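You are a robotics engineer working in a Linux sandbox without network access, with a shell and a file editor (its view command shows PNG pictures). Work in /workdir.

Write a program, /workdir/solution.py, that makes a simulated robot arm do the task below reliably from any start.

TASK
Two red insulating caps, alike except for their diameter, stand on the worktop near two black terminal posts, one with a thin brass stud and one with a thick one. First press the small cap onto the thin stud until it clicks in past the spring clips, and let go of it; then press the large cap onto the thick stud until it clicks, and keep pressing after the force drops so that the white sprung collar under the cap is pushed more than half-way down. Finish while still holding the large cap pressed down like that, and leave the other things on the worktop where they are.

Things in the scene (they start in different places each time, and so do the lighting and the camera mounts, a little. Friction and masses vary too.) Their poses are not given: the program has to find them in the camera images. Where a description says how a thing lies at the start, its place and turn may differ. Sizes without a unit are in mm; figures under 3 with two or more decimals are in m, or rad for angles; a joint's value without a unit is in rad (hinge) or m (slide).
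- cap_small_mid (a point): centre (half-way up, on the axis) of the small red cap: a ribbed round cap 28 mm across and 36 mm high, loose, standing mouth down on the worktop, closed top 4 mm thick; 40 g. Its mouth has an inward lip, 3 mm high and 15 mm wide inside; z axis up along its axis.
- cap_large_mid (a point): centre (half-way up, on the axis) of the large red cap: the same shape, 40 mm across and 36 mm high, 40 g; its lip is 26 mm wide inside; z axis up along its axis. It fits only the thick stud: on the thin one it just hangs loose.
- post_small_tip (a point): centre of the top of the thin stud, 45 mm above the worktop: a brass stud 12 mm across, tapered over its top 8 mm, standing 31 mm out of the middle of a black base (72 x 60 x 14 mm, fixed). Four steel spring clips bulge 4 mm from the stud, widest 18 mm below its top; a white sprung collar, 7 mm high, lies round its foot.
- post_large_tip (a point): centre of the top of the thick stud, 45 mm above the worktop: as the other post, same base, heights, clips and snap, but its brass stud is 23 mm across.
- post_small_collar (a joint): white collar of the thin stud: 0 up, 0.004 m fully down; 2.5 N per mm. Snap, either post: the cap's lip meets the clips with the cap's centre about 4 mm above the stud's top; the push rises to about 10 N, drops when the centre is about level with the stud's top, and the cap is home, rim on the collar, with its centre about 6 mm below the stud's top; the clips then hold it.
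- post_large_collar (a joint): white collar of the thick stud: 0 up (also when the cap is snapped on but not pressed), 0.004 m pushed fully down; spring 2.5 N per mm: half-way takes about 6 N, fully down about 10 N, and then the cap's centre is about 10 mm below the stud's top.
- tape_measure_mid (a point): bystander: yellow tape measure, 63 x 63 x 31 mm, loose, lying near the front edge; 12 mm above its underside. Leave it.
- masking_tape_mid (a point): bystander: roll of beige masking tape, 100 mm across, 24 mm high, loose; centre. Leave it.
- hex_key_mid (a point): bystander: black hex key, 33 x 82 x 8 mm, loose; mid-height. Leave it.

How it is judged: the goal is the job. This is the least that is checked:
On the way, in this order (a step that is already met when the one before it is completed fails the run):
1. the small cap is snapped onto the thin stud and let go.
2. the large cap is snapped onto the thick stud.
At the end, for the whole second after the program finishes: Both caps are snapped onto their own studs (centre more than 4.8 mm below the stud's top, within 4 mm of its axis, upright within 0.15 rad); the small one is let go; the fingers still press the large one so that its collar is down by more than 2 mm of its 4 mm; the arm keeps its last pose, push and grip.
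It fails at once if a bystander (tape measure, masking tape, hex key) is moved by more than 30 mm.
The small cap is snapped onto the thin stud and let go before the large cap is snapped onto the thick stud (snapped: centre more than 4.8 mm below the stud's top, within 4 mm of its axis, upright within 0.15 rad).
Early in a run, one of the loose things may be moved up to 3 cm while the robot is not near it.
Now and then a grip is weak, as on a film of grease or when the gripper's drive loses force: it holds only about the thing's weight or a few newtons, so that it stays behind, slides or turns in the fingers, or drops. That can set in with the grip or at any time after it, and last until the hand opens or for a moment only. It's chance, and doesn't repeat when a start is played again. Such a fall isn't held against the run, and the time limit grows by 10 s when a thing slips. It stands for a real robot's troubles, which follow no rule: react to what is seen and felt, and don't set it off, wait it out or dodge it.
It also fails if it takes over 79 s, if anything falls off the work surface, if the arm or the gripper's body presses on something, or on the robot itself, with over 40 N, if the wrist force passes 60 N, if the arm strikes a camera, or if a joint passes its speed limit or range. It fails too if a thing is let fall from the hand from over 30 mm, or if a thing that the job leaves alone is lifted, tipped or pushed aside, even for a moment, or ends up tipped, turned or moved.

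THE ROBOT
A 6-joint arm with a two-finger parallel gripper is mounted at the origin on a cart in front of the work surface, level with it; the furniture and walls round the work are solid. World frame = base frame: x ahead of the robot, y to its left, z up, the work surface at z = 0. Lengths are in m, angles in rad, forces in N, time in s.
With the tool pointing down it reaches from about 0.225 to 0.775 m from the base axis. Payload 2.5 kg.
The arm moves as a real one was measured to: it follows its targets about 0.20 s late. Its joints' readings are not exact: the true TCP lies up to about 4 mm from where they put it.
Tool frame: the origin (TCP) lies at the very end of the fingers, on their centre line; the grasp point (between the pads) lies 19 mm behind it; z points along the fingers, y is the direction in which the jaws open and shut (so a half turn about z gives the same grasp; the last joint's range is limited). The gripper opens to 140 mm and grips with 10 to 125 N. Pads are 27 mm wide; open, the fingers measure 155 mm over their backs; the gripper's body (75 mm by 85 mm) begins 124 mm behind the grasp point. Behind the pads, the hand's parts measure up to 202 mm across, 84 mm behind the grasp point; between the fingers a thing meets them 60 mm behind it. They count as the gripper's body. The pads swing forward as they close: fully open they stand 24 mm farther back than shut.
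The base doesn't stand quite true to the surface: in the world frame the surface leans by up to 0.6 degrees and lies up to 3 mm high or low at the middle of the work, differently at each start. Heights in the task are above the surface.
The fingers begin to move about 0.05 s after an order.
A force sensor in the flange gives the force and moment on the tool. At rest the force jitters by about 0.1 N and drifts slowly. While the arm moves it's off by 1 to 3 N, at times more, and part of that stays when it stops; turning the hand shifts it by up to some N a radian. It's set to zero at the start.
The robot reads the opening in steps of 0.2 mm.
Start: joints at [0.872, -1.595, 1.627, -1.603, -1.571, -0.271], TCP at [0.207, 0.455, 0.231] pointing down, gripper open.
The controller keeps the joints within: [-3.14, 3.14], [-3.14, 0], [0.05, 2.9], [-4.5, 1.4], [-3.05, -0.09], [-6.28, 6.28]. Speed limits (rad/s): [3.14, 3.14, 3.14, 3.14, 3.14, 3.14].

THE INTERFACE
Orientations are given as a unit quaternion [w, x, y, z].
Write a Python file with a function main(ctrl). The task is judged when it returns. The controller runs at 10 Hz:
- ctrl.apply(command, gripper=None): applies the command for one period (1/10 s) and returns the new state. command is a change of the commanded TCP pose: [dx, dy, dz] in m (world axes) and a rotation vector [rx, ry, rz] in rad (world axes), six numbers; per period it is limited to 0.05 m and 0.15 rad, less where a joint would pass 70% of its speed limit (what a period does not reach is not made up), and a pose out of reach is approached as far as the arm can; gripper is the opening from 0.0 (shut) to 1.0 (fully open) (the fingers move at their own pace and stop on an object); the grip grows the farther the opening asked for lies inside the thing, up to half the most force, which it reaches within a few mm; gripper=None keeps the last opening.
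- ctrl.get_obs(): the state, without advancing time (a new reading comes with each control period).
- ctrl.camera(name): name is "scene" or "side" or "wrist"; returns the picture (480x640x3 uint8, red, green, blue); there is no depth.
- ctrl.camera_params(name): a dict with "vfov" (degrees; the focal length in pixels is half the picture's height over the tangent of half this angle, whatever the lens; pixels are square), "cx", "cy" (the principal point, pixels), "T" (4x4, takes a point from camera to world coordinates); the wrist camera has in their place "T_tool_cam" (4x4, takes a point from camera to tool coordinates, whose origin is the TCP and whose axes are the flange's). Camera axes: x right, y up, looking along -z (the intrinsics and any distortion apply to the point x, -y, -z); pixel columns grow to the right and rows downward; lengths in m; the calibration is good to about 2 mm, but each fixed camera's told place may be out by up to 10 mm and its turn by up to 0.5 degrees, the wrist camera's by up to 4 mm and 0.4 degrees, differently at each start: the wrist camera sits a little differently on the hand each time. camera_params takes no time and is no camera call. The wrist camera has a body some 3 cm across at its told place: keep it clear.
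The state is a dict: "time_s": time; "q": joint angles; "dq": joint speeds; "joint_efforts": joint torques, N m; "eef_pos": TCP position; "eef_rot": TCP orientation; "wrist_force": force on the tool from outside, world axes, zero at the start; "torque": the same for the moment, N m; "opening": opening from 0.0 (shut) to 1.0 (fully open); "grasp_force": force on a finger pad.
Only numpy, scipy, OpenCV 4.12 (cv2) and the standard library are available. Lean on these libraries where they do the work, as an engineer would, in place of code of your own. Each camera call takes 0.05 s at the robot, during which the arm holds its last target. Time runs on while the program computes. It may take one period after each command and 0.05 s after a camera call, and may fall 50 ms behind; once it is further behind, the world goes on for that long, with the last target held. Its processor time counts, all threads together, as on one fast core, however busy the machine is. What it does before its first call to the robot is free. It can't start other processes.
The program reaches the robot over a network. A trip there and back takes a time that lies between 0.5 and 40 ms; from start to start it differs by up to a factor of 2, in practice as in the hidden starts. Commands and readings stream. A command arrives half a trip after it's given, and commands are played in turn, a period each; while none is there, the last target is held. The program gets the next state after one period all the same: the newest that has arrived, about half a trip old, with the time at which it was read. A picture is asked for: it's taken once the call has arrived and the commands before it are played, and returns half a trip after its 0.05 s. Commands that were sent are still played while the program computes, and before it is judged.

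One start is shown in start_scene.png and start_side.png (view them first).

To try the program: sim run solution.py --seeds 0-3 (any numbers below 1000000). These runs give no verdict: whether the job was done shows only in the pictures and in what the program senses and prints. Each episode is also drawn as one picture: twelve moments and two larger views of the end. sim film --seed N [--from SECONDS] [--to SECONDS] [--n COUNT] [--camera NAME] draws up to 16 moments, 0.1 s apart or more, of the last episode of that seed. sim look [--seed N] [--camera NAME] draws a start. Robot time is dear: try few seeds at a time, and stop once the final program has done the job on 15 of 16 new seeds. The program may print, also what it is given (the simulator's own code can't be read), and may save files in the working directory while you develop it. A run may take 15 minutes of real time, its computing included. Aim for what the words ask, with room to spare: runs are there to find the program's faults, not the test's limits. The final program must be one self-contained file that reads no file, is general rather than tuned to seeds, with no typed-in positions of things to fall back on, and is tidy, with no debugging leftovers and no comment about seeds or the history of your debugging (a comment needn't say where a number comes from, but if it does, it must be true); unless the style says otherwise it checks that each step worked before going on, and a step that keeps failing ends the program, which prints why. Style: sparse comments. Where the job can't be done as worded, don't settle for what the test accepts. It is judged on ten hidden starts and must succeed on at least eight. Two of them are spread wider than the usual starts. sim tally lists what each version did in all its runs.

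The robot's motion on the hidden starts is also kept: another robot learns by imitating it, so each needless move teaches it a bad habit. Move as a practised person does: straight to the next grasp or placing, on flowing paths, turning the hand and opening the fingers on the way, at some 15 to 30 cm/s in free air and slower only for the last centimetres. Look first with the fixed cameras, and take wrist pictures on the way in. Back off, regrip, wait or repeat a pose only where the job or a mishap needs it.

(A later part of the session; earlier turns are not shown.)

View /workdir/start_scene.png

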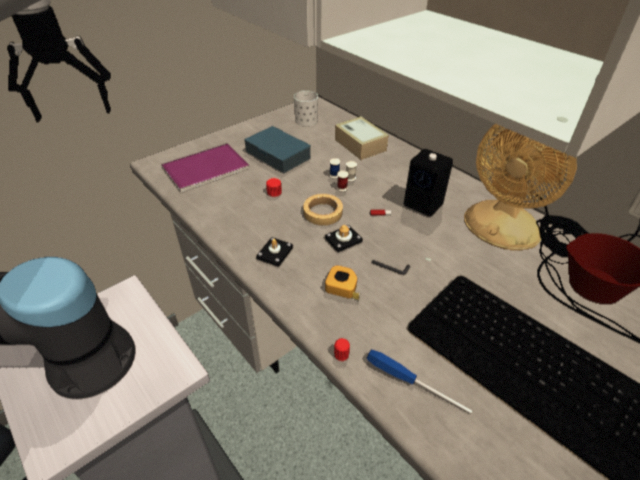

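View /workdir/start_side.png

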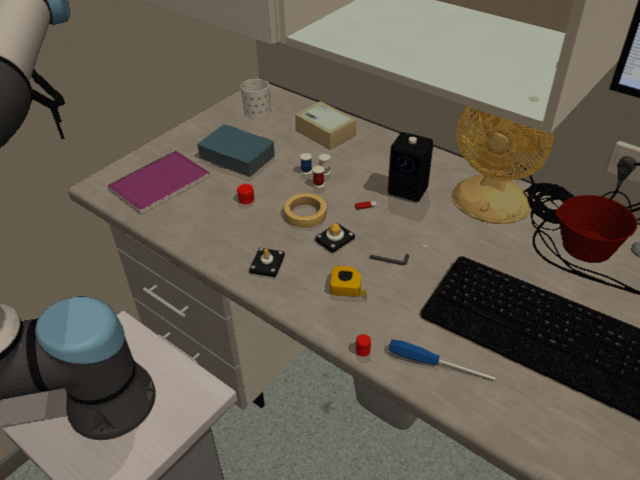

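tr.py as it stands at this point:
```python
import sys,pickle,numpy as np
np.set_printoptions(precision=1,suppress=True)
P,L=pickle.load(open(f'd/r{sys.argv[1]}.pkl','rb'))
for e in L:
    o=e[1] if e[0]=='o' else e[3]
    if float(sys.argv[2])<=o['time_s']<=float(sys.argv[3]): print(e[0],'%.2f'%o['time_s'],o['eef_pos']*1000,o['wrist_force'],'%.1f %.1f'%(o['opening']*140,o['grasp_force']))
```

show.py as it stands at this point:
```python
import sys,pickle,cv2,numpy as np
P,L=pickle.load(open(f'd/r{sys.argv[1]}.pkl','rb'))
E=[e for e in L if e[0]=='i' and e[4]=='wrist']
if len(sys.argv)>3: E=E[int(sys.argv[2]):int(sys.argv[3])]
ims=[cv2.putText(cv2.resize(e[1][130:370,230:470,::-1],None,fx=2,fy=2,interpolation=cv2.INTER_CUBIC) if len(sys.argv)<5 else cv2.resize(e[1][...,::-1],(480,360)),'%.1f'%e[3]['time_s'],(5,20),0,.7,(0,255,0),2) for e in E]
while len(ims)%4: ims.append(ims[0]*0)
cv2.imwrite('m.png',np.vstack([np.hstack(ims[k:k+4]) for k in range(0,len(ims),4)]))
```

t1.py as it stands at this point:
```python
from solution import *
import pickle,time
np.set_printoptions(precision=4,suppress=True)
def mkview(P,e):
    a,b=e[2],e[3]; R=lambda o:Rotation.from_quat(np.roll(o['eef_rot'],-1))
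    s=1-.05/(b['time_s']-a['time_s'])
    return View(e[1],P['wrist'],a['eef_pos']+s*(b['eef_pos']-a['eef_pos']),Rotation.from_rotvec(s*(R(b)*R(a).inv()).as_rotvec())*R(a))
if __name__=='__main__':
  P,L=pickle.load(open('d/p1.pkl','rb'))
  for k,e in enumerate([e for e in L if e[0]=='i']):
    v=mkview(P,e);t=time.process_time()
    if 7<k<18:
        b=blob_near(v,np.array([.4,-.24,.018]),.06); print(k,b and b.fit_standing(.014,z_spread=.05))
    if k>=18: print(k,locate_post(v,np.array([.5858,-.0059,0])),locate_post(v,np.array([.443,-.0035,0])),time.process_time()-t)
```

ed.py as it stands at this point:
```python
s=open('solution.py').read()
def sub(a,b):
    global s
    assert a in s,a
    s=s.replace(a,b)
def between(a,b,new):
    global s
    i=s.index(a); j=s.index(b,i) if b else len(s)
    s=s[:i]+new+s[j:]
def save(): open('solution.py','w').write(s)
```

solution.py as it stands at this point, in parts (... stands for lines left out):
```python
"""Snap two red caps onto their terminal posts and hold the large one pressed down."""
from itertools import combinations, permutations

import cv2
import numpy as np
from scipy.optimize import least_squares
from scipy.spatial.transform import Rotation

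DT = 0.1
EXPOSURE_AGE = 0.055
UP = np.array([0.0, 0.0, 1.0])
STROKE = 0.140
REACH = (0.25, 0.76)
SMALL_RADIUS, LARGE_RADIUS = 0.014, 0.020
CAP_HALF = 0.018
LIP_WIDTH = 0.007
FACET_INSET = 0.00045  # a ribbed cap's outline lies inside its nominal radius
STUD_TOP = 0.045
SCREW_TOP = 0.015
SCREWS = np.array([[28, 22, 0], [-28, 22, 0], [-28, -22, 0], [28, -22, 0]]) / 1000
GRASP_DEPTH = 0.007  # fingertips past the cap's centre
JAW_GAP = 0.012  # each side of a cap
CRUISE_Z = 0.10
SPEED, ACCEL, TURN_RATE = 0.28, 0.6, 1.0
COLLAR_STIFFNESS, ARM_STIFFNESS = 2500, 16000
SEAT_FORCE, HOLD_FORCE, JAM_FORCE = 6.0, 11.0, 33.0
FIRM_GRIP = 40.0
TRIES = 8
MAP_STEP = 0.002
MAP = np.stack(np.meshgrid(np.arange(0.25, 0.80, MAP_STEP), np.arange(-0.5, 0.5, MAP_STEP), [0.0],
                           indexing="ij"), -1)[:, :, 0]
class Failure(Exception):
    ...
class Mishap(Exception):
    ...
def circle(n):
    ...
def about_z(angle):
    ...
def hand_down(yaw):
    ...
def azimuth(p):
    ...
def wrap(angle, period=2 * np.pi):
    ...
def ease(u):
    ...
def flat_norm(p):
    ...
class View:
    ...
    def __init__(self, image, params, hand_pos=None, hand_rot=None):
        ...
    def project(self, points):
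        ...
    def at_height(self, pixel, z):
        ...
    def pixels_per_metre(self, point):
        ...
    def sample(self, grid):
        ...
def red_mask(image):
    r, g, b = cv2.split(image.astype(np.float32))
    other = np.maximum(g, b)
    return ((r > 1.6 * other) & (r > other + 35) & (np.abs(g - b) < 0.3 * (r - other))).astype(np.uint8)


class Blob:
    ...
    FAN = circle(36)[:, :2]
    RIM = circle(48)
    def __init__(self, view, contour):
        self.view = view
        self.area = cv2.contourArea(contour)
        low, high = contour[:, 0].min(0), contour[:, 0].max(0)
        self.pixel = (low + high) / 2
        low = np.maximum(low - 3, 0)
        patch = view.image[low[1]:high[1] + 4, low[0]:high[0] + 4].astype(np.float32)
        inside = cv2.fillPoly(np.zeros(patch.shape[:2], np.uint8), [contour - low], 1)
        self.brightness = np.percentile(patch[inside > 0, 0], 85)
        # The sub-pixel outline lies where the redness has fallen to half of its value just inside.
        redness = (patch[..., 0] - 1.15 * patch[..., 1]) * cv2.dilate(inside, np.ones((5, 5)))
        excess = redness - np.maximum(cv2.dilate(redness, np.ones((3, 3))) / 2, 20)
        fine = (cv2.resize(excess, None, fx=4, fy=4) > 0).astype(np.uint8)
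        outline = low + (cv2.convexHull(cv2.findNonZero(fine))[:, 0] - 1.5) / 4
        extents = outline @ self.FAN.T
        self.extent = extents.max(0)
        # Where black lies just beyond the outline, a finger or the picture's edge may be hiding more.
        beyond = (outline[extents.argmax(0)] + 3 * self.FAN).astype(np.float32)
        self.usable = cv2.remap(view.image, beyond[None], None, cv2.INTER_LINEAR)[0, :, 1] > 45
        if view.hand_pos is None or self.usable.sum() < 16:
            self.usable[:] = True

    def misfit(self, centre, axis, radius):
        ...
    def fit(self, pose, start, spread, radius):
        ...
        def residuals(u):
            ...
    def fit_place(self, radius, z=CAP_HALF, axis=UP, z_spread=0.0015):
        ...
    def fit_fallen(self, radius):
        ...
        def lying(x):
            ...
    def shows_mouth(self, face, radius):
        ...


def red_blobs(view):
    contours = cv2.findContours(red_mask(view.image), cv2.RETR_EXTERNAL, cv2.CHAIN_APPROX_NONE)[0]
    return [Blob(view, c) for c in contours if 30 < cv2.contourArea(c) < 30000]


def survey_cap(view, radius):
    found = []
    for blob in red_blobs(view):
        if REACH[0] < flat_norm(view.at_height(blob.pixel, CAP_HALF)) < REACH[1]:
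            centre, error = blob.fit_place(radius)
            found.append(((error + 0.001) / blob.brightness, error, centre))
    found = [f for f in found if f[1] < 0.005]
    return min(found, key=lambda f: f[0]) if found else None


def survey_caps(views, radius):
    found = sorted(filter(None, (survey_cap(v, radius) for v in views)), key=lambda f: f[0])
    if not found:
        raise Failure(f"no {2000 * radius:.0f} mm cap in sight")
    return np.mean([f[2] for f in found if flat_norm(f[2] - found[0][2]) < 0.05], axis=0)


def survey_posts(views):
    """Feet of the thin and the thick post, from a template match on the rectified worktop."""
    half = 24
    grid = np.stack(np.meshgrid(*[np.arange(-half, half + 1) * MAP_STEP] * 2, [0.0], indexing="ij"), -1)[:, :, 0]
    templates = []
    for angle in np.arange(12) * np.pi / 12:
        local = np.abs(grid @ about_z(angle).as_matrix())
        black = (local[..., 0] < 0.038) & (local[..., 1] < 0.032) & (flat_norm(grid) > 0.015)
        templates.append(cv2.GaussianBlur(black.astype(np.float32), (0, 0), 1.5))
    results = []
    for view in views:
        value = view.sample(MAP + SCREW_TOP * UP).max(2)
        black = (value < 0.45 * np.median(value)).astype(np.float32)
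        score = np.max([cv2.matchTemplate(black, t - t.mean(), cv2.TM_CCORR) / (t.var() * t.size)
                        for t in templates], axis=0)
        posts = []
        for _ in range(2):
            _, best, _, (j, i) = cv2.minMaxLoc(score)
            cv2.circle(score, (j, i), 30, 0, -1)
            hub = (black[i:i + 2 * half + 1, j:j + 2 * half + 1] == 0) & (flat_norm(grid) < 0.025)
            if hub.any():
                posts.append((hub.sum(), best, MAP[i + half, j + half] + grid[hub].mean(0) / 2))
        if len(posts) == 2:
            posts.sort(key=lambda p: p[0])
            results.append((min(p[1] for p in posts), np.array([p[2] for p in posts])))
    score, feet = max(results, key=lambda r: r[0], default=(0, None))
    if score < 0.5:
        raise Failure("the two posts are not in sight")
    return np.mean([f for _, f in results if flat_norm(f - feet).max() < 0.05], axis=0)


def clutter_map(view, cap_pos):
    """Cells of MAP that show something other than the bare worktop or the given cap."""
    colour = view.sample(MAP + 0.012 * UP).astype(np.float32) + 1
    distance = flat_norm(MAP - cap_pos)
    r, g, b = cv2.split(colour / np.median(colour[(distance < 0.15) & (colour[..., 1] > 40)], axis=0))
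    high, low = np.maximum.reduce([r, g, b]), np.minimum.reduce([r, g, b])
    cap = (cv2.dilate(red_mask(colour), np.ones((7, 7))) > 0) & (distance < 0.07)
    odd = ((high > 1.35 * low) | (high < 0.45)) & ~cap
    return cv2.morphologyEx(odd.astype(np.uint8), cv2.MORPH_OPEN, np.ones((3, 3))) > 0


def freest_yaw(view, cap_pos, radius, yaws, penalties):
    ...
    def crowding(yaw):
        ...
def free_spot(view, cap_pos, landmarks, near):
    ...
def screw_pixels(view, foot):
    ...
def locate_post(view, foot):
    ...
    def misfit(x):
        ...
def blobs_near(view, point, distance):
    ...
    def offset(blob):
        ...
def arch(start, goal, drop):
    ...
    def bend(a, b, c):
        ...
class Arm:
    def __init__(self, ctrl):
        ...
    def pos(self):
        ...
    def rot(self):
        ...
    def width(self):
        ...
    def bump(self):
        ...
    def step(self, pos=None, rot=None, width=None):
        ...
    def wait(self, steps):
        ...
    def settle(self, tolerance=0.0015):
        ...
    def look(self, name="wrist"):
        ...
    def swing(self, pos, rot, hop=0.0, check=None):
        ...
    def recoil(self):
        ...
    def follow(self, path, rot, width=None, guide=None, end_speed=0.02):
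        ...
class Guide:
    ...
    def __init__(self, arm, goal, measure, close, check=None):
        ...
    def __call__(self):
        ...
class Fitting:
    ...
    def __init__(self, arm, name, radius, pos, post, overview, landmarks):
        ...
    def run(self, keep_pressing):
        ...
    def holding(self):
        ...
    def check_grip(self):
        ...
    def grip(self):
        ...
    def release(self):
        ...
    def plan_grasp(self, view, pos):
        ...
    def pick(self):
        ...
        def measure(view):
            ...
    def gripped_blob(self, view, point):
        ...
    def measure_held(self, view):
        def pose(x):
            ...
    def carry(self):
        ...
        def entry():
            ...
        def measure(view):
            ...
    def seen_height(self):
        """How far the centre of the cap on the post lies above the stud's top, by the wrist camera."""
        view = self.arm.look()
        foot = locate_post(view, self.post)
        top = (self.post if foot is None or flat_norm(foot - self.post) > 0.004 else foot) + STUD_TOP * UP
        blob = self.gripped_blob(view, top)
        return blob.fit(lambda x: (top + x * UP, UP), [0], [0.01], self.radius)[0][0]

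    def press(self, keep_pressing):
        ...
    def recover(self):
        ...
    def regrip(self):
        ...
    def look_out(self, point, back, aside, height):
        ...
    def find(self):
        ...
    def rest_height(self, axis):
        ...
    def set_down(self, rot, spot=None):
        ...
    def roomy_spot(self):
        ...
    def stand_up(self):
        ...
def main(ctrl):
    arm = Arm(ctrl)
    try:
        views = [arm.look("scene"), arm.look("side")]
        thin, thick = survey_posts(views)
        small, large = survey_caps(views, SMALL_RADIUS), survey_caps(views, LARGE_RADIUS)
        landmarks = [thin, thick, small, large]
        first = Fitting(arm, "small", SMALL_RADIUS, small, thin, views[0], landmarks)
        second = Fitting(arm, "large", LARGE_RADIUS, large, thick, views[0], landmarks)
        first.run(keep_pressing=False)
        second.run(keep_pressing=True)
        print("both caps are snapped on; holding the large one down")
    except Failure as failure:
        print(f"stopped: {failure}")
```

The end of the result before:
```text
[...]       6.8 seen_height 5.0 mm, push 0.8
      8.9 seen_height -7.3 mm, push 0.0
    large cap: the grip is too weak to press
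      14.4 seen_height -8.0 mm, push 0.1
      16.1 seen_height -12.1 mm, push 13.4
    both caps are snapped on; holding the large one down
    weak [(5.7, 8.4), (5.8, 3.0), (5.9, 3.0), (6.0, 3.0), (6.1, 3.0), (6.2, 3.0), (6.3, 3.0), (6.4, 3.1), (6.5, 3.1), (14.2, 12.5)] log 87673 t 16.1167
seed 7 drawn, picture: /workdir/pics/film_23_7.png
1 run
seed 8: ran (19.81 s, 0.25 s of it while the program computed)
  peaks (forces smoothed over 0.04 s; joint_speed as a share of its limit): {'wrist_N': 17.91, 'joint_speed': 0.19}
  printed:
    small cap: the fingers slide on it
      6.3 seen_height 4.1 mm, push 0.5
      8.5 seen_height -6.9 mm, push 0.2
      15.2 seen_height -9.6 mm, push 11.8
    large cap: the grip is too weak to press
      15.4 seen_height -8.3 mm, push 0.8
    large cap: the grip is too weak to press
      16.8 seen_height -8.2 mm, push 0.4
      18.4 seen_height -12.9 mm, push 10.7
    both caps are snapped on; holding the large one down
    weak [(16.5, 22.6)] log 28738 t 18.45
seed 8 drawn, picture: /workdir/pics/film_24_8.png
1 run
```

```bash
cd /workdir; python3 tr.py 28738 15.0 18.5; python3 show.py 28738 -4 99; cat > t3.py <<'E'
from t1 import *
import sys
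for i in sys.argv[2:]:
  P,L=pickle.load(open(f'd/r{i}.pkl','rb'))
  V=[View(e[1],P[e[4]]) for e in L if e[0]=='i' and e[4]!='wrist']; post=survey_posts(V)[1]
  for e in [e for e in L if e[0]=='i' and e[4]=='wrist'][-int(sys.argv[1]):]:
    v=mkview(P,e); f=locate_post(v,post)
    if f is None: print(i,None); continue
    f=locate_post(v,f);b=blobs_near(v,f+.04*UP,.02)[0]; b.usable=np.abs(Blob.FAN[:,0])<.9
    x,er=b.fit(lambda x:(f+.045*UP+x,UP),np.zeros(3),[.01,.01,.02],.02); print(i,'%.1f'%e[3]['time_s'],f*1000,x*1000,round(er*1000,2))
E
python3 t3.py 4 28738; python3 t3.py 2 87673
```

View /workdir/m.png

```text
o 15.09 [ 570.3 -134.2   29.1] [-4.7  9.8 11.1] 40.0 61.0
i 15.16 [ 570.3 -134.2   29.1] [-4.5  9.8 11.2] 40.0 13.5
o 15.26 [ 570.1 -134.1   28.9] [-2.1  8.9 -0.2] 46.0 0.0
o 15.36 [ 569.9 -134.    28.6] [-2.4  8.8 -0.1] 63.9 0.0
i 15.43 [ 570.1 -134.1   28.8] [-2.4  8.6  0.1] 64.1 0.0
o 15.53 [ 570.2 -134.2   29. ] [-2.5  8.8  0.3] 64.1 0.0
o 15.62 [ 570.3 -134.2   29.2] [-2.2  8.9 -0.1] 64.1 0.0
o 15.72 [ 570.3 -134.2   29.7] [-2.3  8.7 -0. ] 64.1 0.0
o 15.82 [ 570.3 -134.2   30.4] [-2.3  8.6  0. ] 64.1 0.0
o 15.93 [ 570.3 -134.2   31. ] [-2.1  8.8 -0. ] 64.1 0.0
o 16.02 [ 570.3 -134.2   31.4] [-2.1  8.8 -0.2] 64.1 0.0
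o 16.12 [ 570.3 -134.2   31.5] [-2.   8.8 -0.2] 58.1 0.0
o 16.23 [ 570.3 -134.2   31.6] [-2.6  8.8  1.5] 37.4 62.6
o 16.32 [ 570.3 -134.2   31.6] [-2.6  8.6  1.5] 37.4 62.5
o 16.43 [ 570.4 -134.2   31.1] [-3.3  8.9  2.3] 37.4 62.7
o 16.52 [ 570.5 -134.3   30.1] [-2.4  9.   2.1] 39.4 22.6
o 16.62 [ 570.3 -134.2   28.7] [-2.3  8.8 -0.3] 45.4 0.0
o 16.73 [ 570.3 -134.2   28.8] [-2.1  8.9  0.2] 63.7 0.0
i 16.78 [ 570.4 -134.3   29.3] [-2.3  9.1  0.3] 64.1 0.0
o 16.88 [ 570.4 -134.3   29.8] [-2.1  8.8 -0.1] 64.1 0.0
o 16.98 [ 570.4 -134.3   30.1] [-2.4  8.7 -0. ] 64.1 0.0
o 17.08 [ 570.4 -134.3   30.5] [-2.3  8.7 -0.1] 64.1 0.0
o 17.18 [ 570.5 -134.3   31. ] [-2.5  9.   0.1] 64.1 0.0
o 17.28 [ 570.5 -134.3   31.3] [-2.2  8.9 -0.2] 64.1 0.0
o 17.38 [ 570.5 -134.3   31.6] [-2.3  8.8 -0.3] 64.1 0.0
o 17.48 [ 570.5 -134.3   31.7] [-2.3  8.8 -0.3] 58.1 0.0
o 17.58 [ 570.5 -134.3   31.8] [-2.8  9.   1.1] 37.0 62.5
o 17.68 [ 570.5 -134.3   31.8] [-2.6  9.   1. ] 37.0 62.4
o 17.78 [ 570.5 -134.4   31.3] [-3.1  9.2  2.1] 37.0 62.5
o 17.88 [ 570.6 -134.3   30.3] [-3.5  9.1  4.7] 37.0 62.8
o 17.98 [ 570.7 -134.4   29.2] [-3.8  9.4  7.5] 37.0 63.0
o 18.08 [ 570.7 -134.4   28.4] [-4.2  9.7  9.2] 37.0 63.2
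o 18.18 [ 570.8 -134.5   28.1] [-5.1 10.1 11.4] 37.0 63.4
o 18.28 [ 570.9 -134.5   28.1] [-5.  10.  12.1] 37.0 63.4
o 18.38 [ 570.8 -134.5   28.1] [-4.4  9.7 11.2] 37.0 63.4
i 18.45 [ 570.8 -134.5   28.2] [-3.9  9.8 10.5] 37.0 63.4
28738 15.2 [ 571.5007 -132.9301    2.4704] [ 0.1376 -0.3797 -9.1162] 0.17
28738 15.4 [ 571.5502 -132.9445    2.8029] [ 1.1355  0.2932 -5.7908] 0.15
28738 16.8 [ 571.6093 -132.9671    2.8567] [ 0.981  -0.5571 -5.7436] 0.17
28738 18.4 [ 571.4547 -132.9261    2.3   ] [ 1.5124 -0.8237 -9.0025] 0.14
87673 14.4 [485.8721  40.3376   4.2376] [ 1.2606  0.8634 -4.6294] 0.17
87673 16.1 [485.8379  40.3448   4.1825] [ 1.4884 -0.6652 -8.7319] 0.18
```

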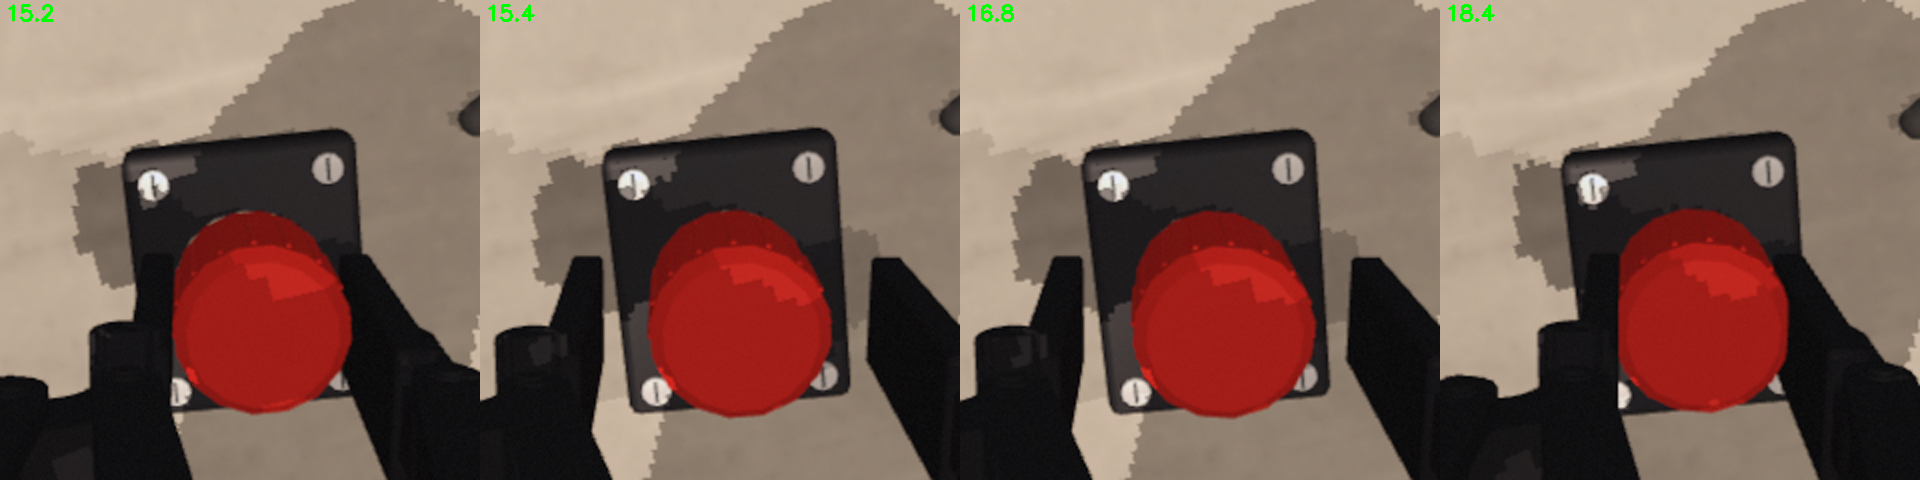

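```bash
cd /workdir; python3 - <<'E'
from ed import *
sub("return blob.fit(lambda x: (top + x * UP, UP), [0], [0.01], self.radius)[0][0]","return blob.fit(lambda x: (top + x, UP), np.zeros(3), [0.0007, 0.0007, 0.01], self.radius)[0][2]")
save()
E
mkdir -p L; for s in $(seq 100 139); do cp $(sim look --seed $s | grep -o '/workdir.*png') L/$s.png; done
cat > t4.py <<'E'
import pickle,glob,cv2,numpy as np
src=open('solution.py').read().replace("            posts.sort(key=lambda p: p[0])\n","            posts.sort(key=lambda p: p[0]); print([(int(p[0]),round(p[1],2)) for p in posts],'next %.2f'%score.max(),end=' ')\n").replace("    found = [f for f in found if f[1] < 0.005]\n","    found.sort(key=lambda f:f[0]); print('e%.1f x%.1f'%(found[0][1]*1000,found[1][0]/found[0][0]),end=' ')\n")
exec(src)
o,P,I=pickle.load(open('d/s1980.pkl','rb'));out=[]
for f in sorted(glob.glob('L/*.png')):
    im=cv2.imread(f);v=View(im[...,::-1].copy(),P['scene']);print(f,end=' ')
    ps=list(survey_posts([v])+.015*UP)+[survey_caps([v],r) for r in (.014,.02)]
    for p,r in zip(ps[2:],(.014,.02)):
        F=Fitting(None,'',r,p,ps[0],v,ps); print(round(np.degrees(F.yaw-azimuth(p))),end=' ')
        d=hand_down(F.yaw).apply([0,r+.02,0]);cv2.line(im,*v.project(np.array([p+d,p-d])).astype(int),(0,0,0))
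    print()
    for p,c in zip(ps,[(0,255,0),(255,0,0)]*2): cv2.circle(im,v.project(p).astype(int),20,c)
    out.append(im[150:390,170:420])
cv2.imwrite('m.png',np.vstack([np.hstack(out[k:k+8]) for k in range(0,40,8)]))
E
python3 t4.py
```

View /workdir/m.png

```text
L/100.png 
Traceback (most recent call last):
  File "/workdir/t4.py", line 7, in <module>
    ps=list(survey_posts([v])+.015*UP)+[survey_caps([v],r) for r in (.014,.02)]
            ~~~~~~~~~~~~^^^^^
  File "<string>", line 233, in survey_posts
Failure: the two posts are not in sight
```

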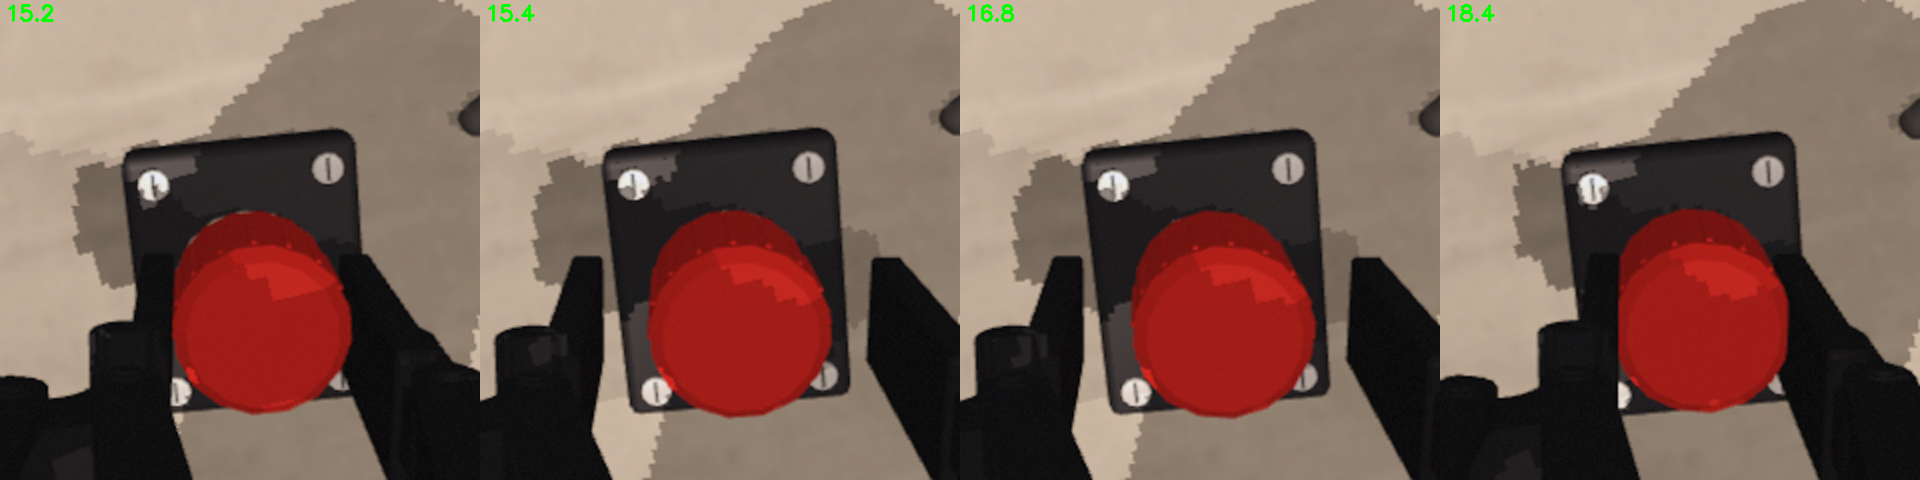

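```bash
cd /workdir; cat > t5.py <<'E'
from solution import *
import pickle,glob
o,P,I=pickle.load(open('d/s1980.pkl','rb'));out=[]
for f in sorted(glob.glob('L/*.png')):
    im=cv2.imread(f);v=View(im[...,::-1].copy(),P['scene'])
    try: survey_posts([v])
    except Failure:
        print(f); val=v.sample(MAP+.015*UP).max(2); out.append(np.vstack([im,cv2.resize(cv2.merge([(val<.45*np.median(val)).astype('u1')*255]*3)[::-1,::-1],(640,352))]))
cv2.imwrite('m.png',np.hstack(out[:3]))
E
python3 t5.py
```

View /workdir/m.png

```text
L/100.png
L/108.png
L/128.png
L/132.png
```

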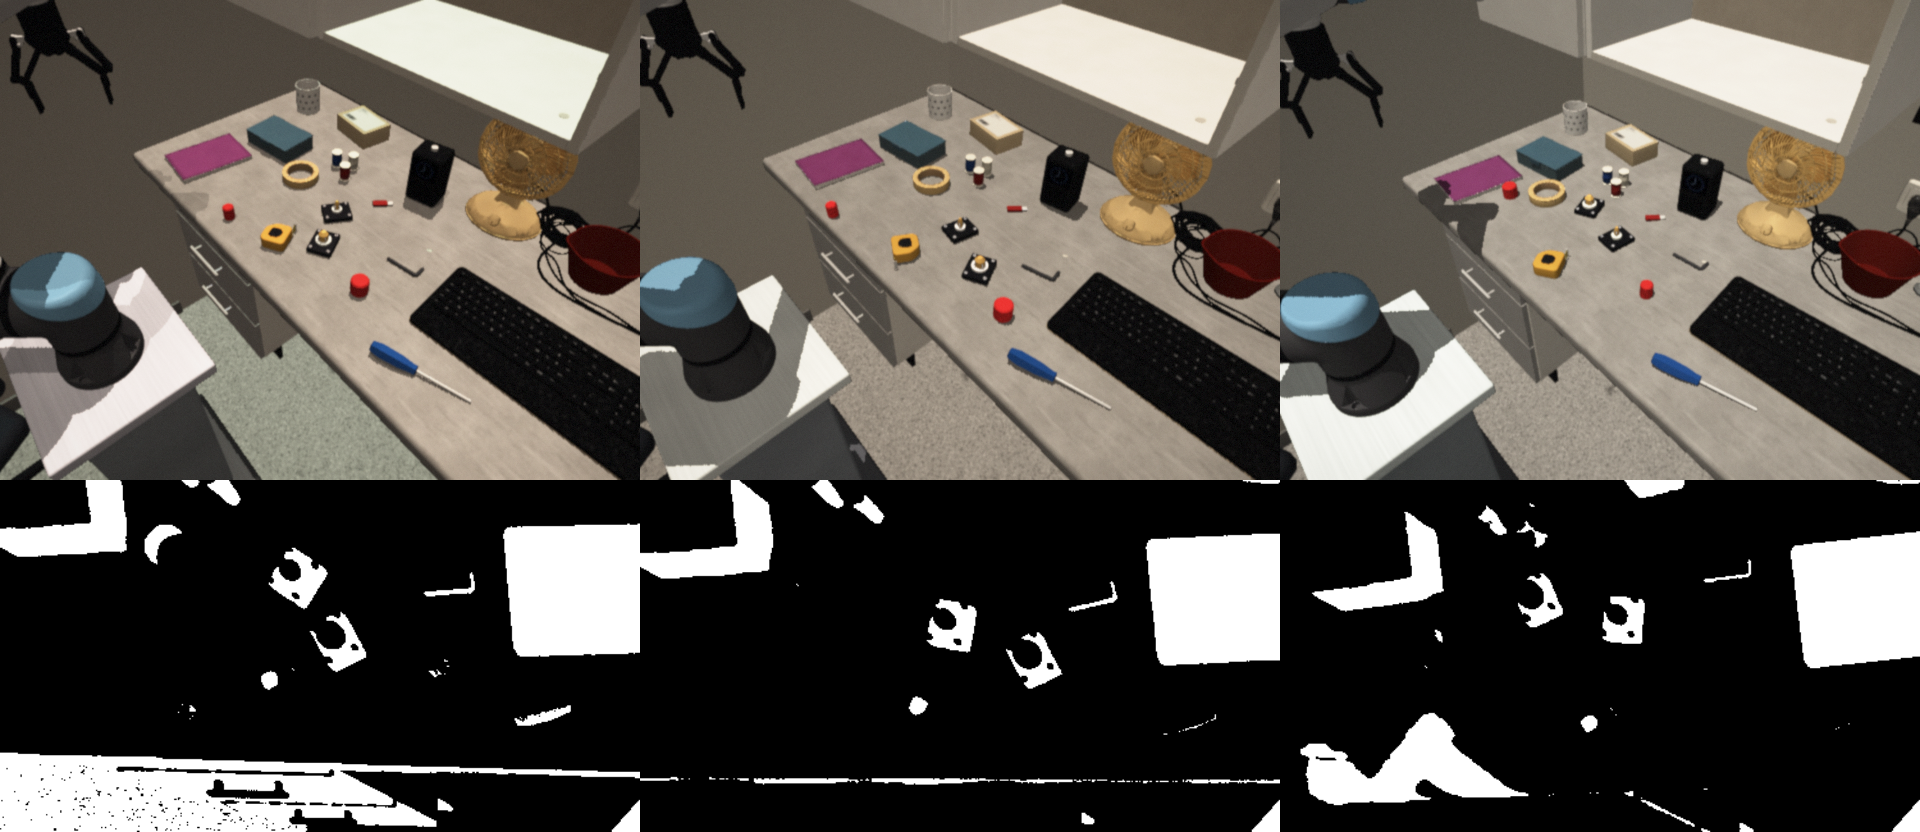

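```bash
cd /workdir; python3 - <<'E'
from ed import *
between("def survey_posts","def clutter_map",'''def ring_mean(values, inner, outer):
    """The mean of a map's values over a ring round each cell."""
    reach = int(outer / MAP_STEP)
    distance = np.hypot(*np.mgrid[-reach:reach + 1, -reach:reach + 1]) * MAP_STEP
    ring = (distance >= inner) & (distance <= outer)
    return cv2.filter2D(values.astype(np.float32), -1, ring / ring.sum())


def survey_posts(views):
    """Feet of the thin and the thick post: black rings round a pale hub on the rectified worktop."""
    results = []
    for view in views:
        colour = view.sample(MAP + SCREW_TOP * UP)
        value, blue = colour.max(2), colour[..., 2]
        black = value < 0.45 * np.median(value)
        white = np.minimum(0.5 + 3 * ring_mean(blue > 1.1 * np.median(blue), 0, 0.018), 1)
        score = ring_mean(black, 0.02, 0.032) * ring_mean(~black, 0, 0.01) * ring_mean(~black, 0.052, 0.06) * white
        hub = ring_mean(~black, 0, 0.022)
        posts = []
        for _ in range(2):
            cell = np.unravel_index(score.argmax(), score.shape)
            posts.append((hub[cell], score[cell], MAP[cell]))
            score[flat_norm(MAP - MAP[cell]) < 0.06] = 0
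        posts.sort(key=lambda p: p[0])
        results.append((min(p[1] for p in posts), np.array([p[2] for p in posts])))
    score, feet = max(results, key=lambda r: r[0])
    if score < 0.25:
        raise Failure("the two posts are not in sight")
    return np.mean([f for _, f in results if flat_norm(f - feet).max() < 0.05], axis=0)


''')
save()
t=open('t4.py').read().replace('"            posts.sort','"        posts.sort').replace("(int(p[0]),round(p[1],2))","'%.2f/%.2f'%p[:2]")
open('t4.py','w').write(t)
E
python3 t4.py
```

View /workdir/m.png

```text
L/100.png ['0.53/0.82', '0.84/0.67'] next 0.29 e0.6 x3.6 e0.7 x4.2 0 0 
L/101.png ['0.54/0.79', '0.75/0.66'] next 0.32 e1.2 x2.3 e1.1 x3.9 0 -20 
L/102.png ['0.55/0.77', '0.79/0.64'] next 0.34 e0.8 x3.0 e1.0 x3.7 0 40 
L/103.png ['0.52/0.84', '0.78/0.67'] next 0.37 e3.0 x1.2 e1.0 x2.7 0 0 
L/104.png ['0.56/0.82', '0.84/0.69'] next 0.30 e1.3 x2.2 e1.2 x3.7 0 0 
L/105.png ['0.55/0.77', '0.75/0.67'] next 0.34 e0.6 x3.4 e0.9 x4.0 0 0 
L/106.png ['0.58/0.82', '0.90/0.63'] next 0.39 e0.7 x3.6 e0.4 x5.6 0 0 
L/107.png ['0.55/0.81', '0.88/0.64'] next 0.46 e0.7 x3.3 e0.6 x4.3 0 -30 
L/108.png ['0.55/0.81', '0.92/0.69'] next 0.46 e0.5 x4.1 e0.4 x4.8 0 0 
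L/109.png ['0.51/0.82', '0.80/0.66'] next 0.33 e1.5 x2.2 e0.9 x4.4 0 40 
L/110.png ['0.53/0.75', '0.67/0.64'] next 0.37 e0.8 x3.6 e0.5 x4.5 0 0 
L/111.png ['0.53/0.84', '0.92/0.68'] next 0.23 e0.5 x3.8 e0.7 x4.6 0 0 
L/112.png ['0.54/0.81', '0.89/0.66'] next 0.30 e0.6 x3.3 e0.8 x4.0 0 0 
L/113.png ['0.50/0.81', '0.78/0.69'] next 0.33 e1.4 x2.0 e1.4 x3.4 0 0 
L/114.png ['0.53/0.85', '0.75/0.64'] next 0.45 e0.5 x4.0 e0.5 x4.4 0 0 
L/115.png ['0.55/0.78', '0.81/0.65'] next 0.31 e1.0 x2.4 e1.4 x3.5 0 0 
L/116.png ['0.57/0.84', '0.76/0.67'] next 0.41 e0.9 x3.1 e0.6 x5.0 -20 0 
L/117.png ['0.57/0.71', '0.88/0.63'] next 0.15 e1.9 x1.5 e1.8 x2.8 -40 0 
L/118.png ['0.53/0.79', '0.69/0.62'] next 0.31 e0.8 x3.6 e1.5 x3.1 0 40 
L/119.png ['0.50/0.78', '0.81/0.69'] next 0.34 e1.3 x1.8 e1.9 x3.0 0 0 
L/120.png ['0.50/0.83', '0.76/0.69'] next 0.32 e1.5 x2.0 e1.4 x3.6 0 0 
L/121.png ['0.55/0.79', '0.80/0.67'] next 0.27 e0.6 x3.1 e1.0 x3.7 0 0 
L/122.png ['0.54/0.80', '0.88/0.70'] next 0.35 e0.3 x7.4 e3.4 x1.7 0 30 
L/123.png ['0.56/0.79', '0.67/0.61'] next 0.32 e0.6 x3.3 e0.9 x4.2 0 0 
L/124.png ['0.56/0.81', '0.82/0.66'] next 0.44 e0.7 x3.4 e0.5 x4.8 0 0 
L/125.png ['0.55/0.79', '0.80/0.59'] next 0.43 e1.0 x2.6 e0.8 x4.3 0 10 
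L/126.png ['0.56/0.78', '0.90/0.62'] next 0.32 e0.9 x3.3 e0.4 x5.1 0 -10 
L/127.png ['0.58/0.73', '0.86/0.58'] next 0.21 e1.1 x2.4 e1.1 x3.9 0 0 
L/128.png ['0.53/0.79', '0.75/0.62'] next 0.29 e1.1 x4.1 e2.3 x2.4 0 -30 
L/129.png ['0.57/0.83', '0.80/0.65'] next 0.32 e0.5 x3.9 e0.4 x4.9 0 0 
L/130.png ['0.54/0.76', '0.66/0.63'] next 0.29 e1.4 x2.6 e2.0 x2.8 0 0 
L/131.png ['0.53/0.81', '0.82/0.69'] next 0.38 e1.1 x2.5 e1.1 x3.8 0 0 
L/132.png ['0.63/0.82', '0.90/0.65'] next 0.28 e0.9 x4.5 e0.5 x3.6 0 0 
L/133.png ['0.55/0.78', '0.89/0.68'] next 0.20 e1.1 x2.5 e1.0 x4.0 -30 0 
L/134.png ['0.59/0.84', '0.83/0.67'] next 0.34 e0.6 x2.7 e0.4 x6.8 0 0 
L/135.png ['0.57/0.74', '0.82/0.64'] next 0.42 e0.6 x3.7 e0.6 x4.6 0 0 
L/136.png ['0.53/0.81', '0.84/0.69'] next 0.33 e3.7 x1.3 e0.6 x2.2 20 0 
L/137.png ['0.52/0.80', '0.88/0.71'] next 0.33 e1.4 x2.1 e1.3 x3.6 0 0 
L/138.png ['0.55/0.79', '0.89/0.68'] next 0.30 e1.0 x2.4 e1.5 x3.3 0 0 
L/139.png ['0.51/0.81', '0.75/0.69'] next 0.32 e1.6 x1.8 e1.6 x3.2 0 -10
```

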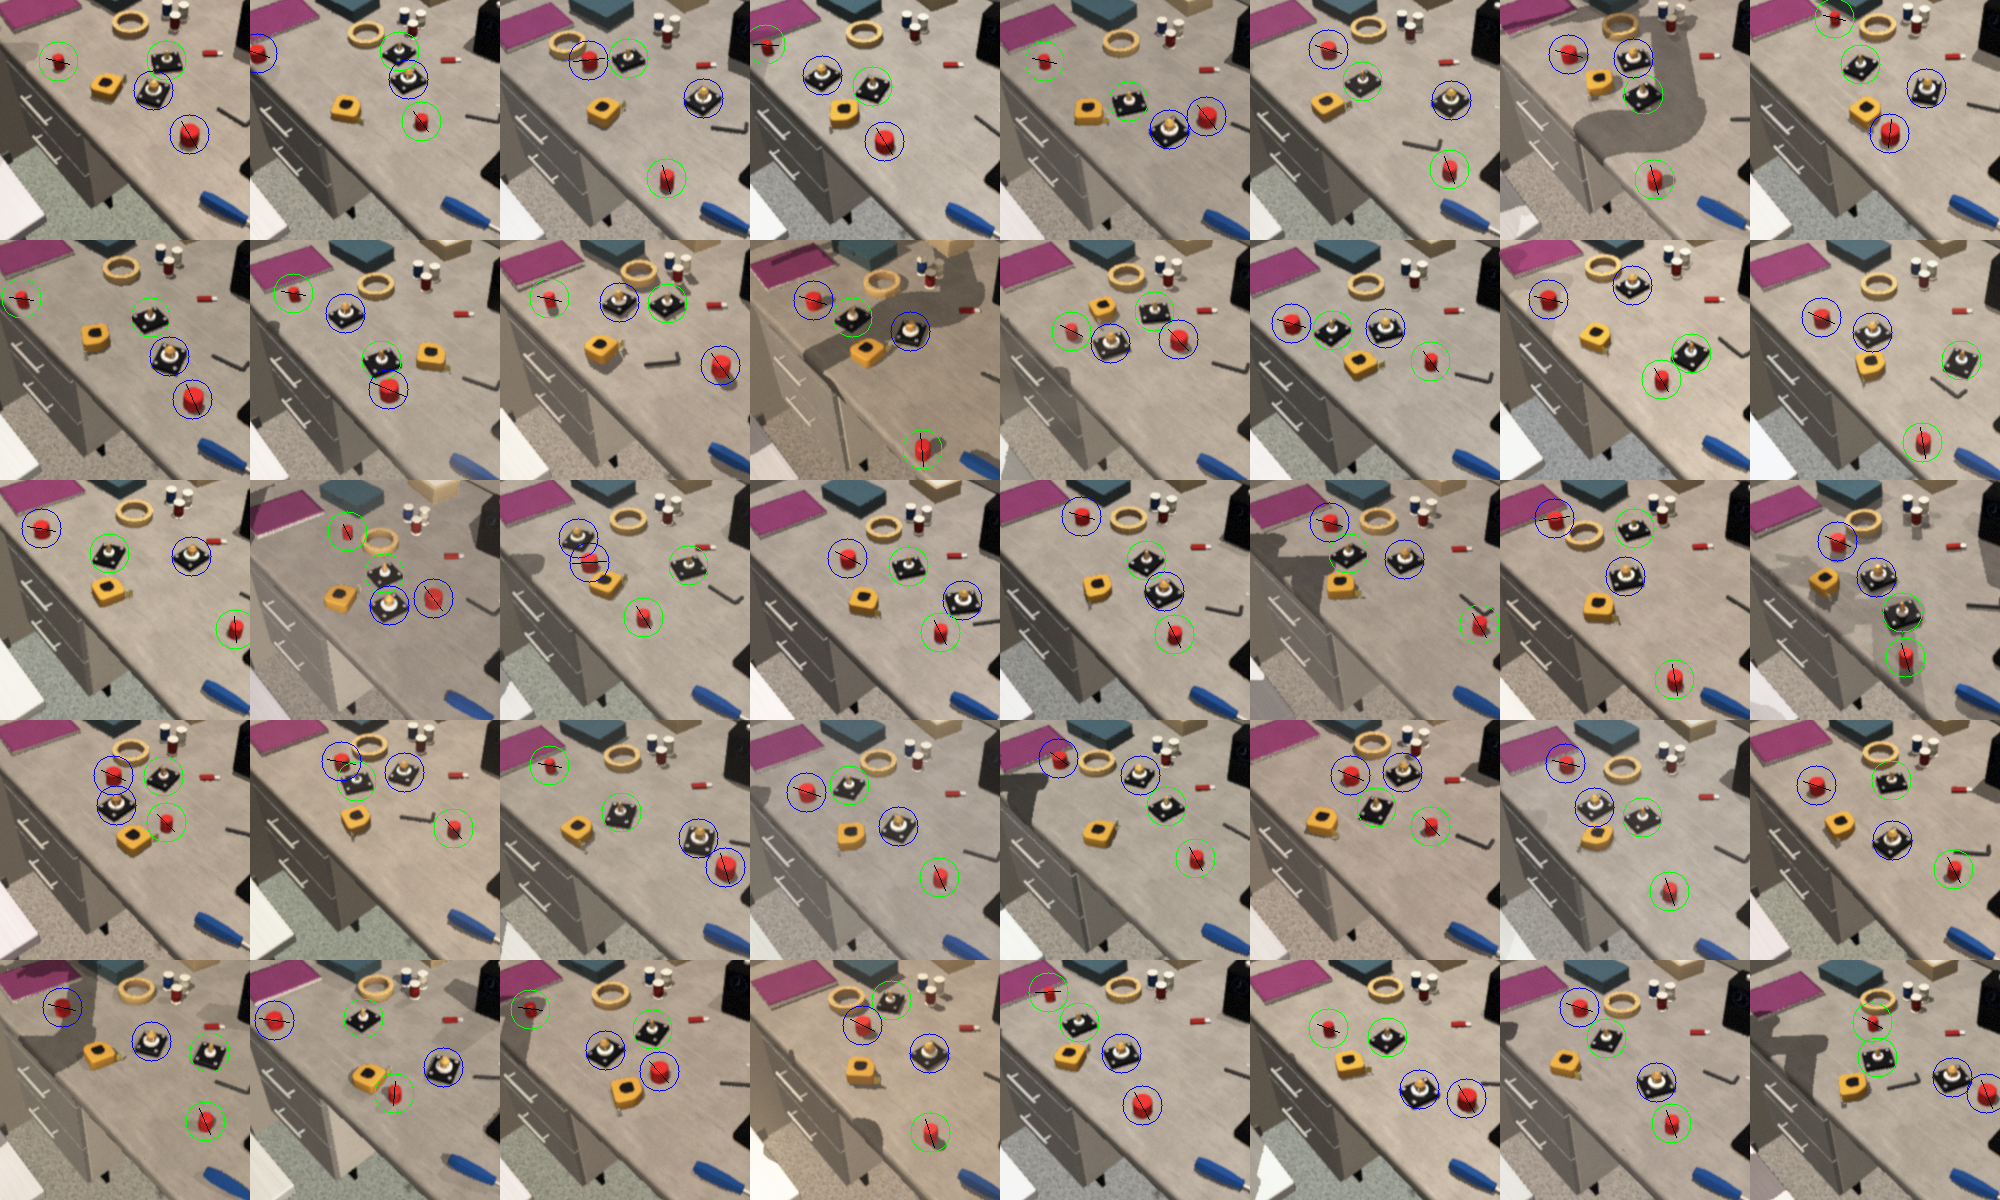

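```bash
cd /workdir; python3 - <<'E'
from ed import *
sub("        redness = (patch[..., 0] - 1.15 * patch[..., 1]) * cv2.dilate(inside, np.ones((5, 5)))\n",
"        r, g, b = cv2.split(patch)\n        redness = np.maximum(r - 1.05 * np.maximum(g, b) - 0.7 * np.abs(g - b), -15)\n        redness *= cv2.dilate(inside, np.ones((5, 5)))\n")
sub("(r > 1.6 * other)","(r > 1.5 * other)")
sub("np.maximum(cv2.dilate(redness, np.ones((3, 3))) / 2, 20)","np.maximum(cv2.dilate(redness, np.ones((3, 3))) / 2, min(20, redness.max() / 2))")
sub("    for view in views:\n        colour = view.sample(MAP + SCREW_TOP * UP)","    for view, level in product(views, (0.45, 0.6)):\n        colour = view.sample(MAP + SCREW_TOP * UP)")
sub("black = value < 0.45 *","black = value < level *")
sub("import combinations, permutations","import combinations, permutations, product")
between("def survey_cap(","def ring_mean",'''def survey_cap(views, radius, taken=None):
    """Centre of the bright red patch that is most like a standing cap of this size."""
    found = []
    for blob in (b for view in views for b in red_blobs(view)):
        place = blob.view.at_height(blob.pixel, CAP_HALF)
        if REACH[0] < flat_norm(place) < REACH[1] and (taken is None or flat_norm(place - taken) > 0.03):
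            centre, error = blob.fit_place(radius)
            if error < 0.005:
                found.append(((error + 0.001) / blob.brightness, centre))
    if not found:
        raise Failure(f"no {2000 * radius:.0f} mm cap is in sight")
    best = min(found, key=lambda f: f[0])[1]
    return np.mean([centre for _, centre in found if flat_norm(centre - best) < 0.04], axis=0)


''')
sub("        small, large = survey_caps(views, SMALL_RADIUS), survey_caps(views, LARGE_RADIUS)\n","        large = survey_cap(views, LARGE_RADIUS)\n        small = survey_cap(views, SMALL_RADIUS, taken=large)\n")
save()
t=open('t4.py').read().replace('''"    found = [f for f in found if f[1] < 0.005]\\n","    found.sort(key=lambda f:f[0]); print('e%.1f x%.1f'%(found[0][1]*1000,found[1][0]/found[0][0]),end=' ')\\n"''','''"    if not found:\\n","    print(sorted(round(float(f[0])*2e5,1) for f in found),end=' ')\\n    if not found:\\n"''').replace("[survey_caps([v],r) for r in (.014,.02)]","[survey_cap([v],.014,L:=survey_cap([v],.02)),L]")
open('t4.py','w').write(t)
E
python3 t4.py; python3 mk.py; for s in 117 118 133 122; do sim run dev.py --seeds $s | grep -v "^1 run"; done
```

```text
L/100.png ['0.53/0.82', '0.84/0.67'] next 0.29 ['0.49/0.85', '0.55/0.63'] next 0.38 [1.3] [1.3] 0 0 
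L/101.png ['0.54/0.79', '0.75/0.66'] next 0.32 ['0.49/0.86', '0.62/0.71'] next 0.48 [1.7] [1.8] 0 -20 
L/102.png ['0.55/0.77', '0.79/0.64'] next 0.34 ['0.51/0.80', '0.73/0.70'] next 0.50 [1.7] [1.5, 16.8] 0 40 
L/103.png ['0.52/0.84', '0.78/0.67'] next 0.37 ['0.45/0.89', '0.58/0.71'] next 0.63 [1.5] [1.6] 0 0 
L/104.png ['0.56/0.82', '0.84/0.69'] next 0.30 ['0.49/0.88', '0.80/0.73'] next 0.36 [1.8] [2.0] 0 0 
L/105.png ['0.55/0.77', '0.75/0.67'] next 0.34 ['0.43/0.86', '0.85/0.71'] next 0.68 [1.4] [1.2] 0 0 
L/106.png ['0.58/0.82', '0.90/0.63'] next 0.39 ['0.56/0.83', '0.89/0.67'] next 0.48 [1.2] [1.4] 0 0 
L/107.png ['0.55/0.81', '0.88/0.64'] next 0.46 ['0.50/0.87', '0.57/0.62'] next 0.46 [1.3] [1.6] 0 -20 
L/108.png ['0.55/0.81', '0.92/0.69'] next 0.46 ['0.51/0.86', '0.87/0.74'] next 0.46 [1.2] [1.3] 0 0 
L/109.png ['0.51/0.82', '0.80/0.66'] next 0.33 ['0.47/0.87', '0.63/0.70'] next 0.51 [1.5] [2.0] 0 40 
L/110.png ['0.53/0.75', '0.67/0.64'] next 0.37 ['0.54/0.78', '0.65/0.66'] next 0.39 [1.2] [1.4] 0 0 
L/111.png ['0.53/0.84', '0.92/0.68'] next 0.23 ['0.52/0.84', '0.91/0.75'] next 0.26 [1.5] [1.3, 9.3] 0 0 
L/112.png ['0.54/0.81', '0.89/0.66'] next 0.30 ['0.51/0.85', '0.82/0.73'] next 0.37 [1.4] [1.3] 0 0 
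L/113.png ['0.50/0.81', '0.78/0.69'] next 0.33 ['0.46/0.85', '0.79/0.73'] next 0.54 [1.9] [1.8] 0 0 
L/114.png ['0.53/0.85', '0.75/0.64'] next 0.45 ['0.50/0.89', '0.67/0.67'] next 0.59 [1.3] [1.3] 0 0 
L/115.png ['0.55/0.78', '0.81/0.65'] next 0.31 ['0.47/0.86', '0.77/0.73'] next 0.48 [1.9] [1.6] 0 0 
L/116.png ['0.57/0.84', '0.76/0.67'] next 0.41 ['0.50/0.89', '0.78/0.71'] next 0.52 [1.2] [1.5] -20 0 
L/117.png ['0.57/0.71', '0.88/0.63'] next 0.15 ['0.52/0.80', '0.82/0.70'] next 0.26 [2.7] [2.8] -40 0 
L/118.png ['0.53/0.79', '0.69/0.62'] next 0.31 ['0.49/0.85', '0.66/0.69'] next 0.43 [1.4] [1.4] 0 40 
L/119.png ['0.50/0.78', '0.81/0.69'] next 0.34 ['0.42/0.83', '0.58/0.65'] next 0.54 [2.2] [1.8] 0 0 
L/120.png ['0.50/0.83', '0.76/0.69'] next 0.32 ['0.46/0.86', '0.67/0.73'] next 0.55 [1.9] [2.0] 0 0 
L/121.png ['0.55/0.79', '0.80/0.67'] next 0.27 ['0.49/0.74', '0.82/0.71'] next 0.34 [1.7] [1.4] 0 0 
L/122.png ['0.54/0.80', '0.88/0.70'] next 0.35 ['0.48/0.85', '0.82/0.72'] next 0.55 [1.4] [1.1] 0 30 
L/123.png ['0.56/0.79', '0.67/0.61'] next 0.32 ['0.50/0.81', '0.74/0.67'] next 0.37 [1.4] [1.2] 0 0 
L/124.png ['0.56/0.81', '0.82/0.66'] next 0.44 ['0.49/0.86', '0.76/0.70'] next 0.58 [1.3] [1.4] 0 0 
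L/125.png ['0.55/0.79', '0.80/0.59'] next 0.43 ['0.47/0.83', '0.62/0.68'] next 0.62 [1.5] [1.6] 0 10 
L/126.png ['0.56/0.78', '0.90/0.62'] next 0.32 ['0.51/0.86', '0.87/0.72'] next 0.42 [1.2] [1.6] 0 -10 
L/127.png ['0.58/0.73', '0.86/0.58'] next 0.21 ['0.56/0.82', '0.84/0.70'] next 0.32 [1.7] [1.7] 0 0 
L/128.png ['0.53/0.79', '0.75/0.62'] next 0.29 ['0.51/0.83', '0.70/0.70'] next 0.44 [1.8] [1.7] 0 -20 
L/129.png ['0.57/0.83', '0.80/0.65'] next 0.32 ['0.51/0.87', '0.63/0.69'] next 0.36 [1.2] [1.3, 12.4] 0 0 
L/130.png ['0.54/0.76', '0.66/0.63'] next 0.29 ['0.49/0.85', '0.81/0.70'] next 0.40 [2.2] [1.9] 0 0 
L/131.png ['0.53/0.81', '0.82/0.69'] next 0.38 ['0.47/0.80', '0.77/0.73'] next 0.51 [1.7] [1.7] 0 0 
L/132.png ['0.63/0.82', '0.90/0.65'] next 0.28 ['0.56/0.87', '0.85/0.71'] next 0.44 [1.9] [1.6] 0 0 
L/133.png ['0.55/0.78', '0.89/0.68'] next 0.20 ['0.53/0.82', '0.84/0.76'] next 0.33 [1.6] [1.8] -30 0 
L/134.png ['0.59/0.84', '0.83/0.67'] next 0.34 ['0.53/0.88', '0.79/0.72'] next 0.36 [1.2] [2.0] 0 0 
L/135.png ['0.57/0.74', '0.82/0.64'] next 0.42 ['0.53/0.76', '0.75/0.71'] next 0.42 [1.3] [1.3] 0 0 
L/136.png ['0.53/0.81', '0.84/0.69'] next 0.33 ['0.50/0.84', '0.78/0.73'] next 0.44 [1.3] [1.5] 20 0 
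L/137.png ['0.52/0.80', '0.88/0.71'] next 0.33 ['0.42/0.88', '0.62/0.70'] next 0.54 [1.9] [2.1] 0 0 
L/138.png ['0.55/0.79', '0.89/0.68'] next 0.30 ['0.50/0.87', '0.84/0.74'] next 0.37 [1.9] [1.6] 0 0 
L/139.png ['0.51/0.81', '0.75/0.69'] next 0.32 ['0.47/0.86', '0.74/0.75'] next 0.50 [2.1] [2.2] 0 -10 
seed 117: ran (14.88 s, 0.38 s of it while the program computed)
  peaks (forces smoothed over 0.04 s; joint_speed as a share of its limit): {'wrist_N': 17.8, 'joint_speed': 0.36}
  printed:
      7.8 seen_height -4.3 mm, push 0.4
      13.5 seen_height -9.5 mm, push 13.8
    both caps are snapped on; holding the large one down
    weak [(5.9, 5.9)] log 52802 t 13.5333
seed 117 drawn, picture: /workdir/pics/film_25_117.png
seed 118: ran (15.09 s, 0.32 s of it while the program computed)
  peaks (forces smoothed over 0.04 s; joint_speed as a share of its limit): {'wrist_N': 16.04, 'joint_speed': 0.42}
  printed:
      7.6 seen_height -4.2 mm, push -0.1
      13.8 seen_height -9.0 mm, push 13.0
    both caps are snapped on; holding the large one down
    weak [] log 89149 t 13.7917
seed 118 drawn, picture: /workdir/pics/film_26_118.png
seed 133: ran (16.78 s, 0.31 s of it while the program computed)
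  peaks (forces smoothed over 0.04 s; joint_speed as a share of its limit): {'wrist_N': 18.58, 'joint_speed': 0.21}
  printed:
      8.4 seen_height -2.8 mm, push 0.8
      15.5 seen_height -8.7 mm, push 12.2
    both caps are snapped on; holding the large one down
    weak [] log 21419 t 15.475
seed 133 drawn, picture: /workdir/pics/film_27_133.png
seed 122: ran (17.33 s, 0.31 s of it while the program computed)
  peaks (forces smoothed over 0.04 s; joint_speed as a share of its limit): {'wrist_N': 16.76, 'joint_speed': 0.3}
  printed:
      9.1 seen_height -4.4 mm, push 0.6
      16.0 seen_height -8.3 mm, push 13.0
    both caps are snapped on; holding the large one down
    weak [] log 50238 t 16.0333
seed 122 drawn, picture: /workdir/pics/film_28_122.png
```

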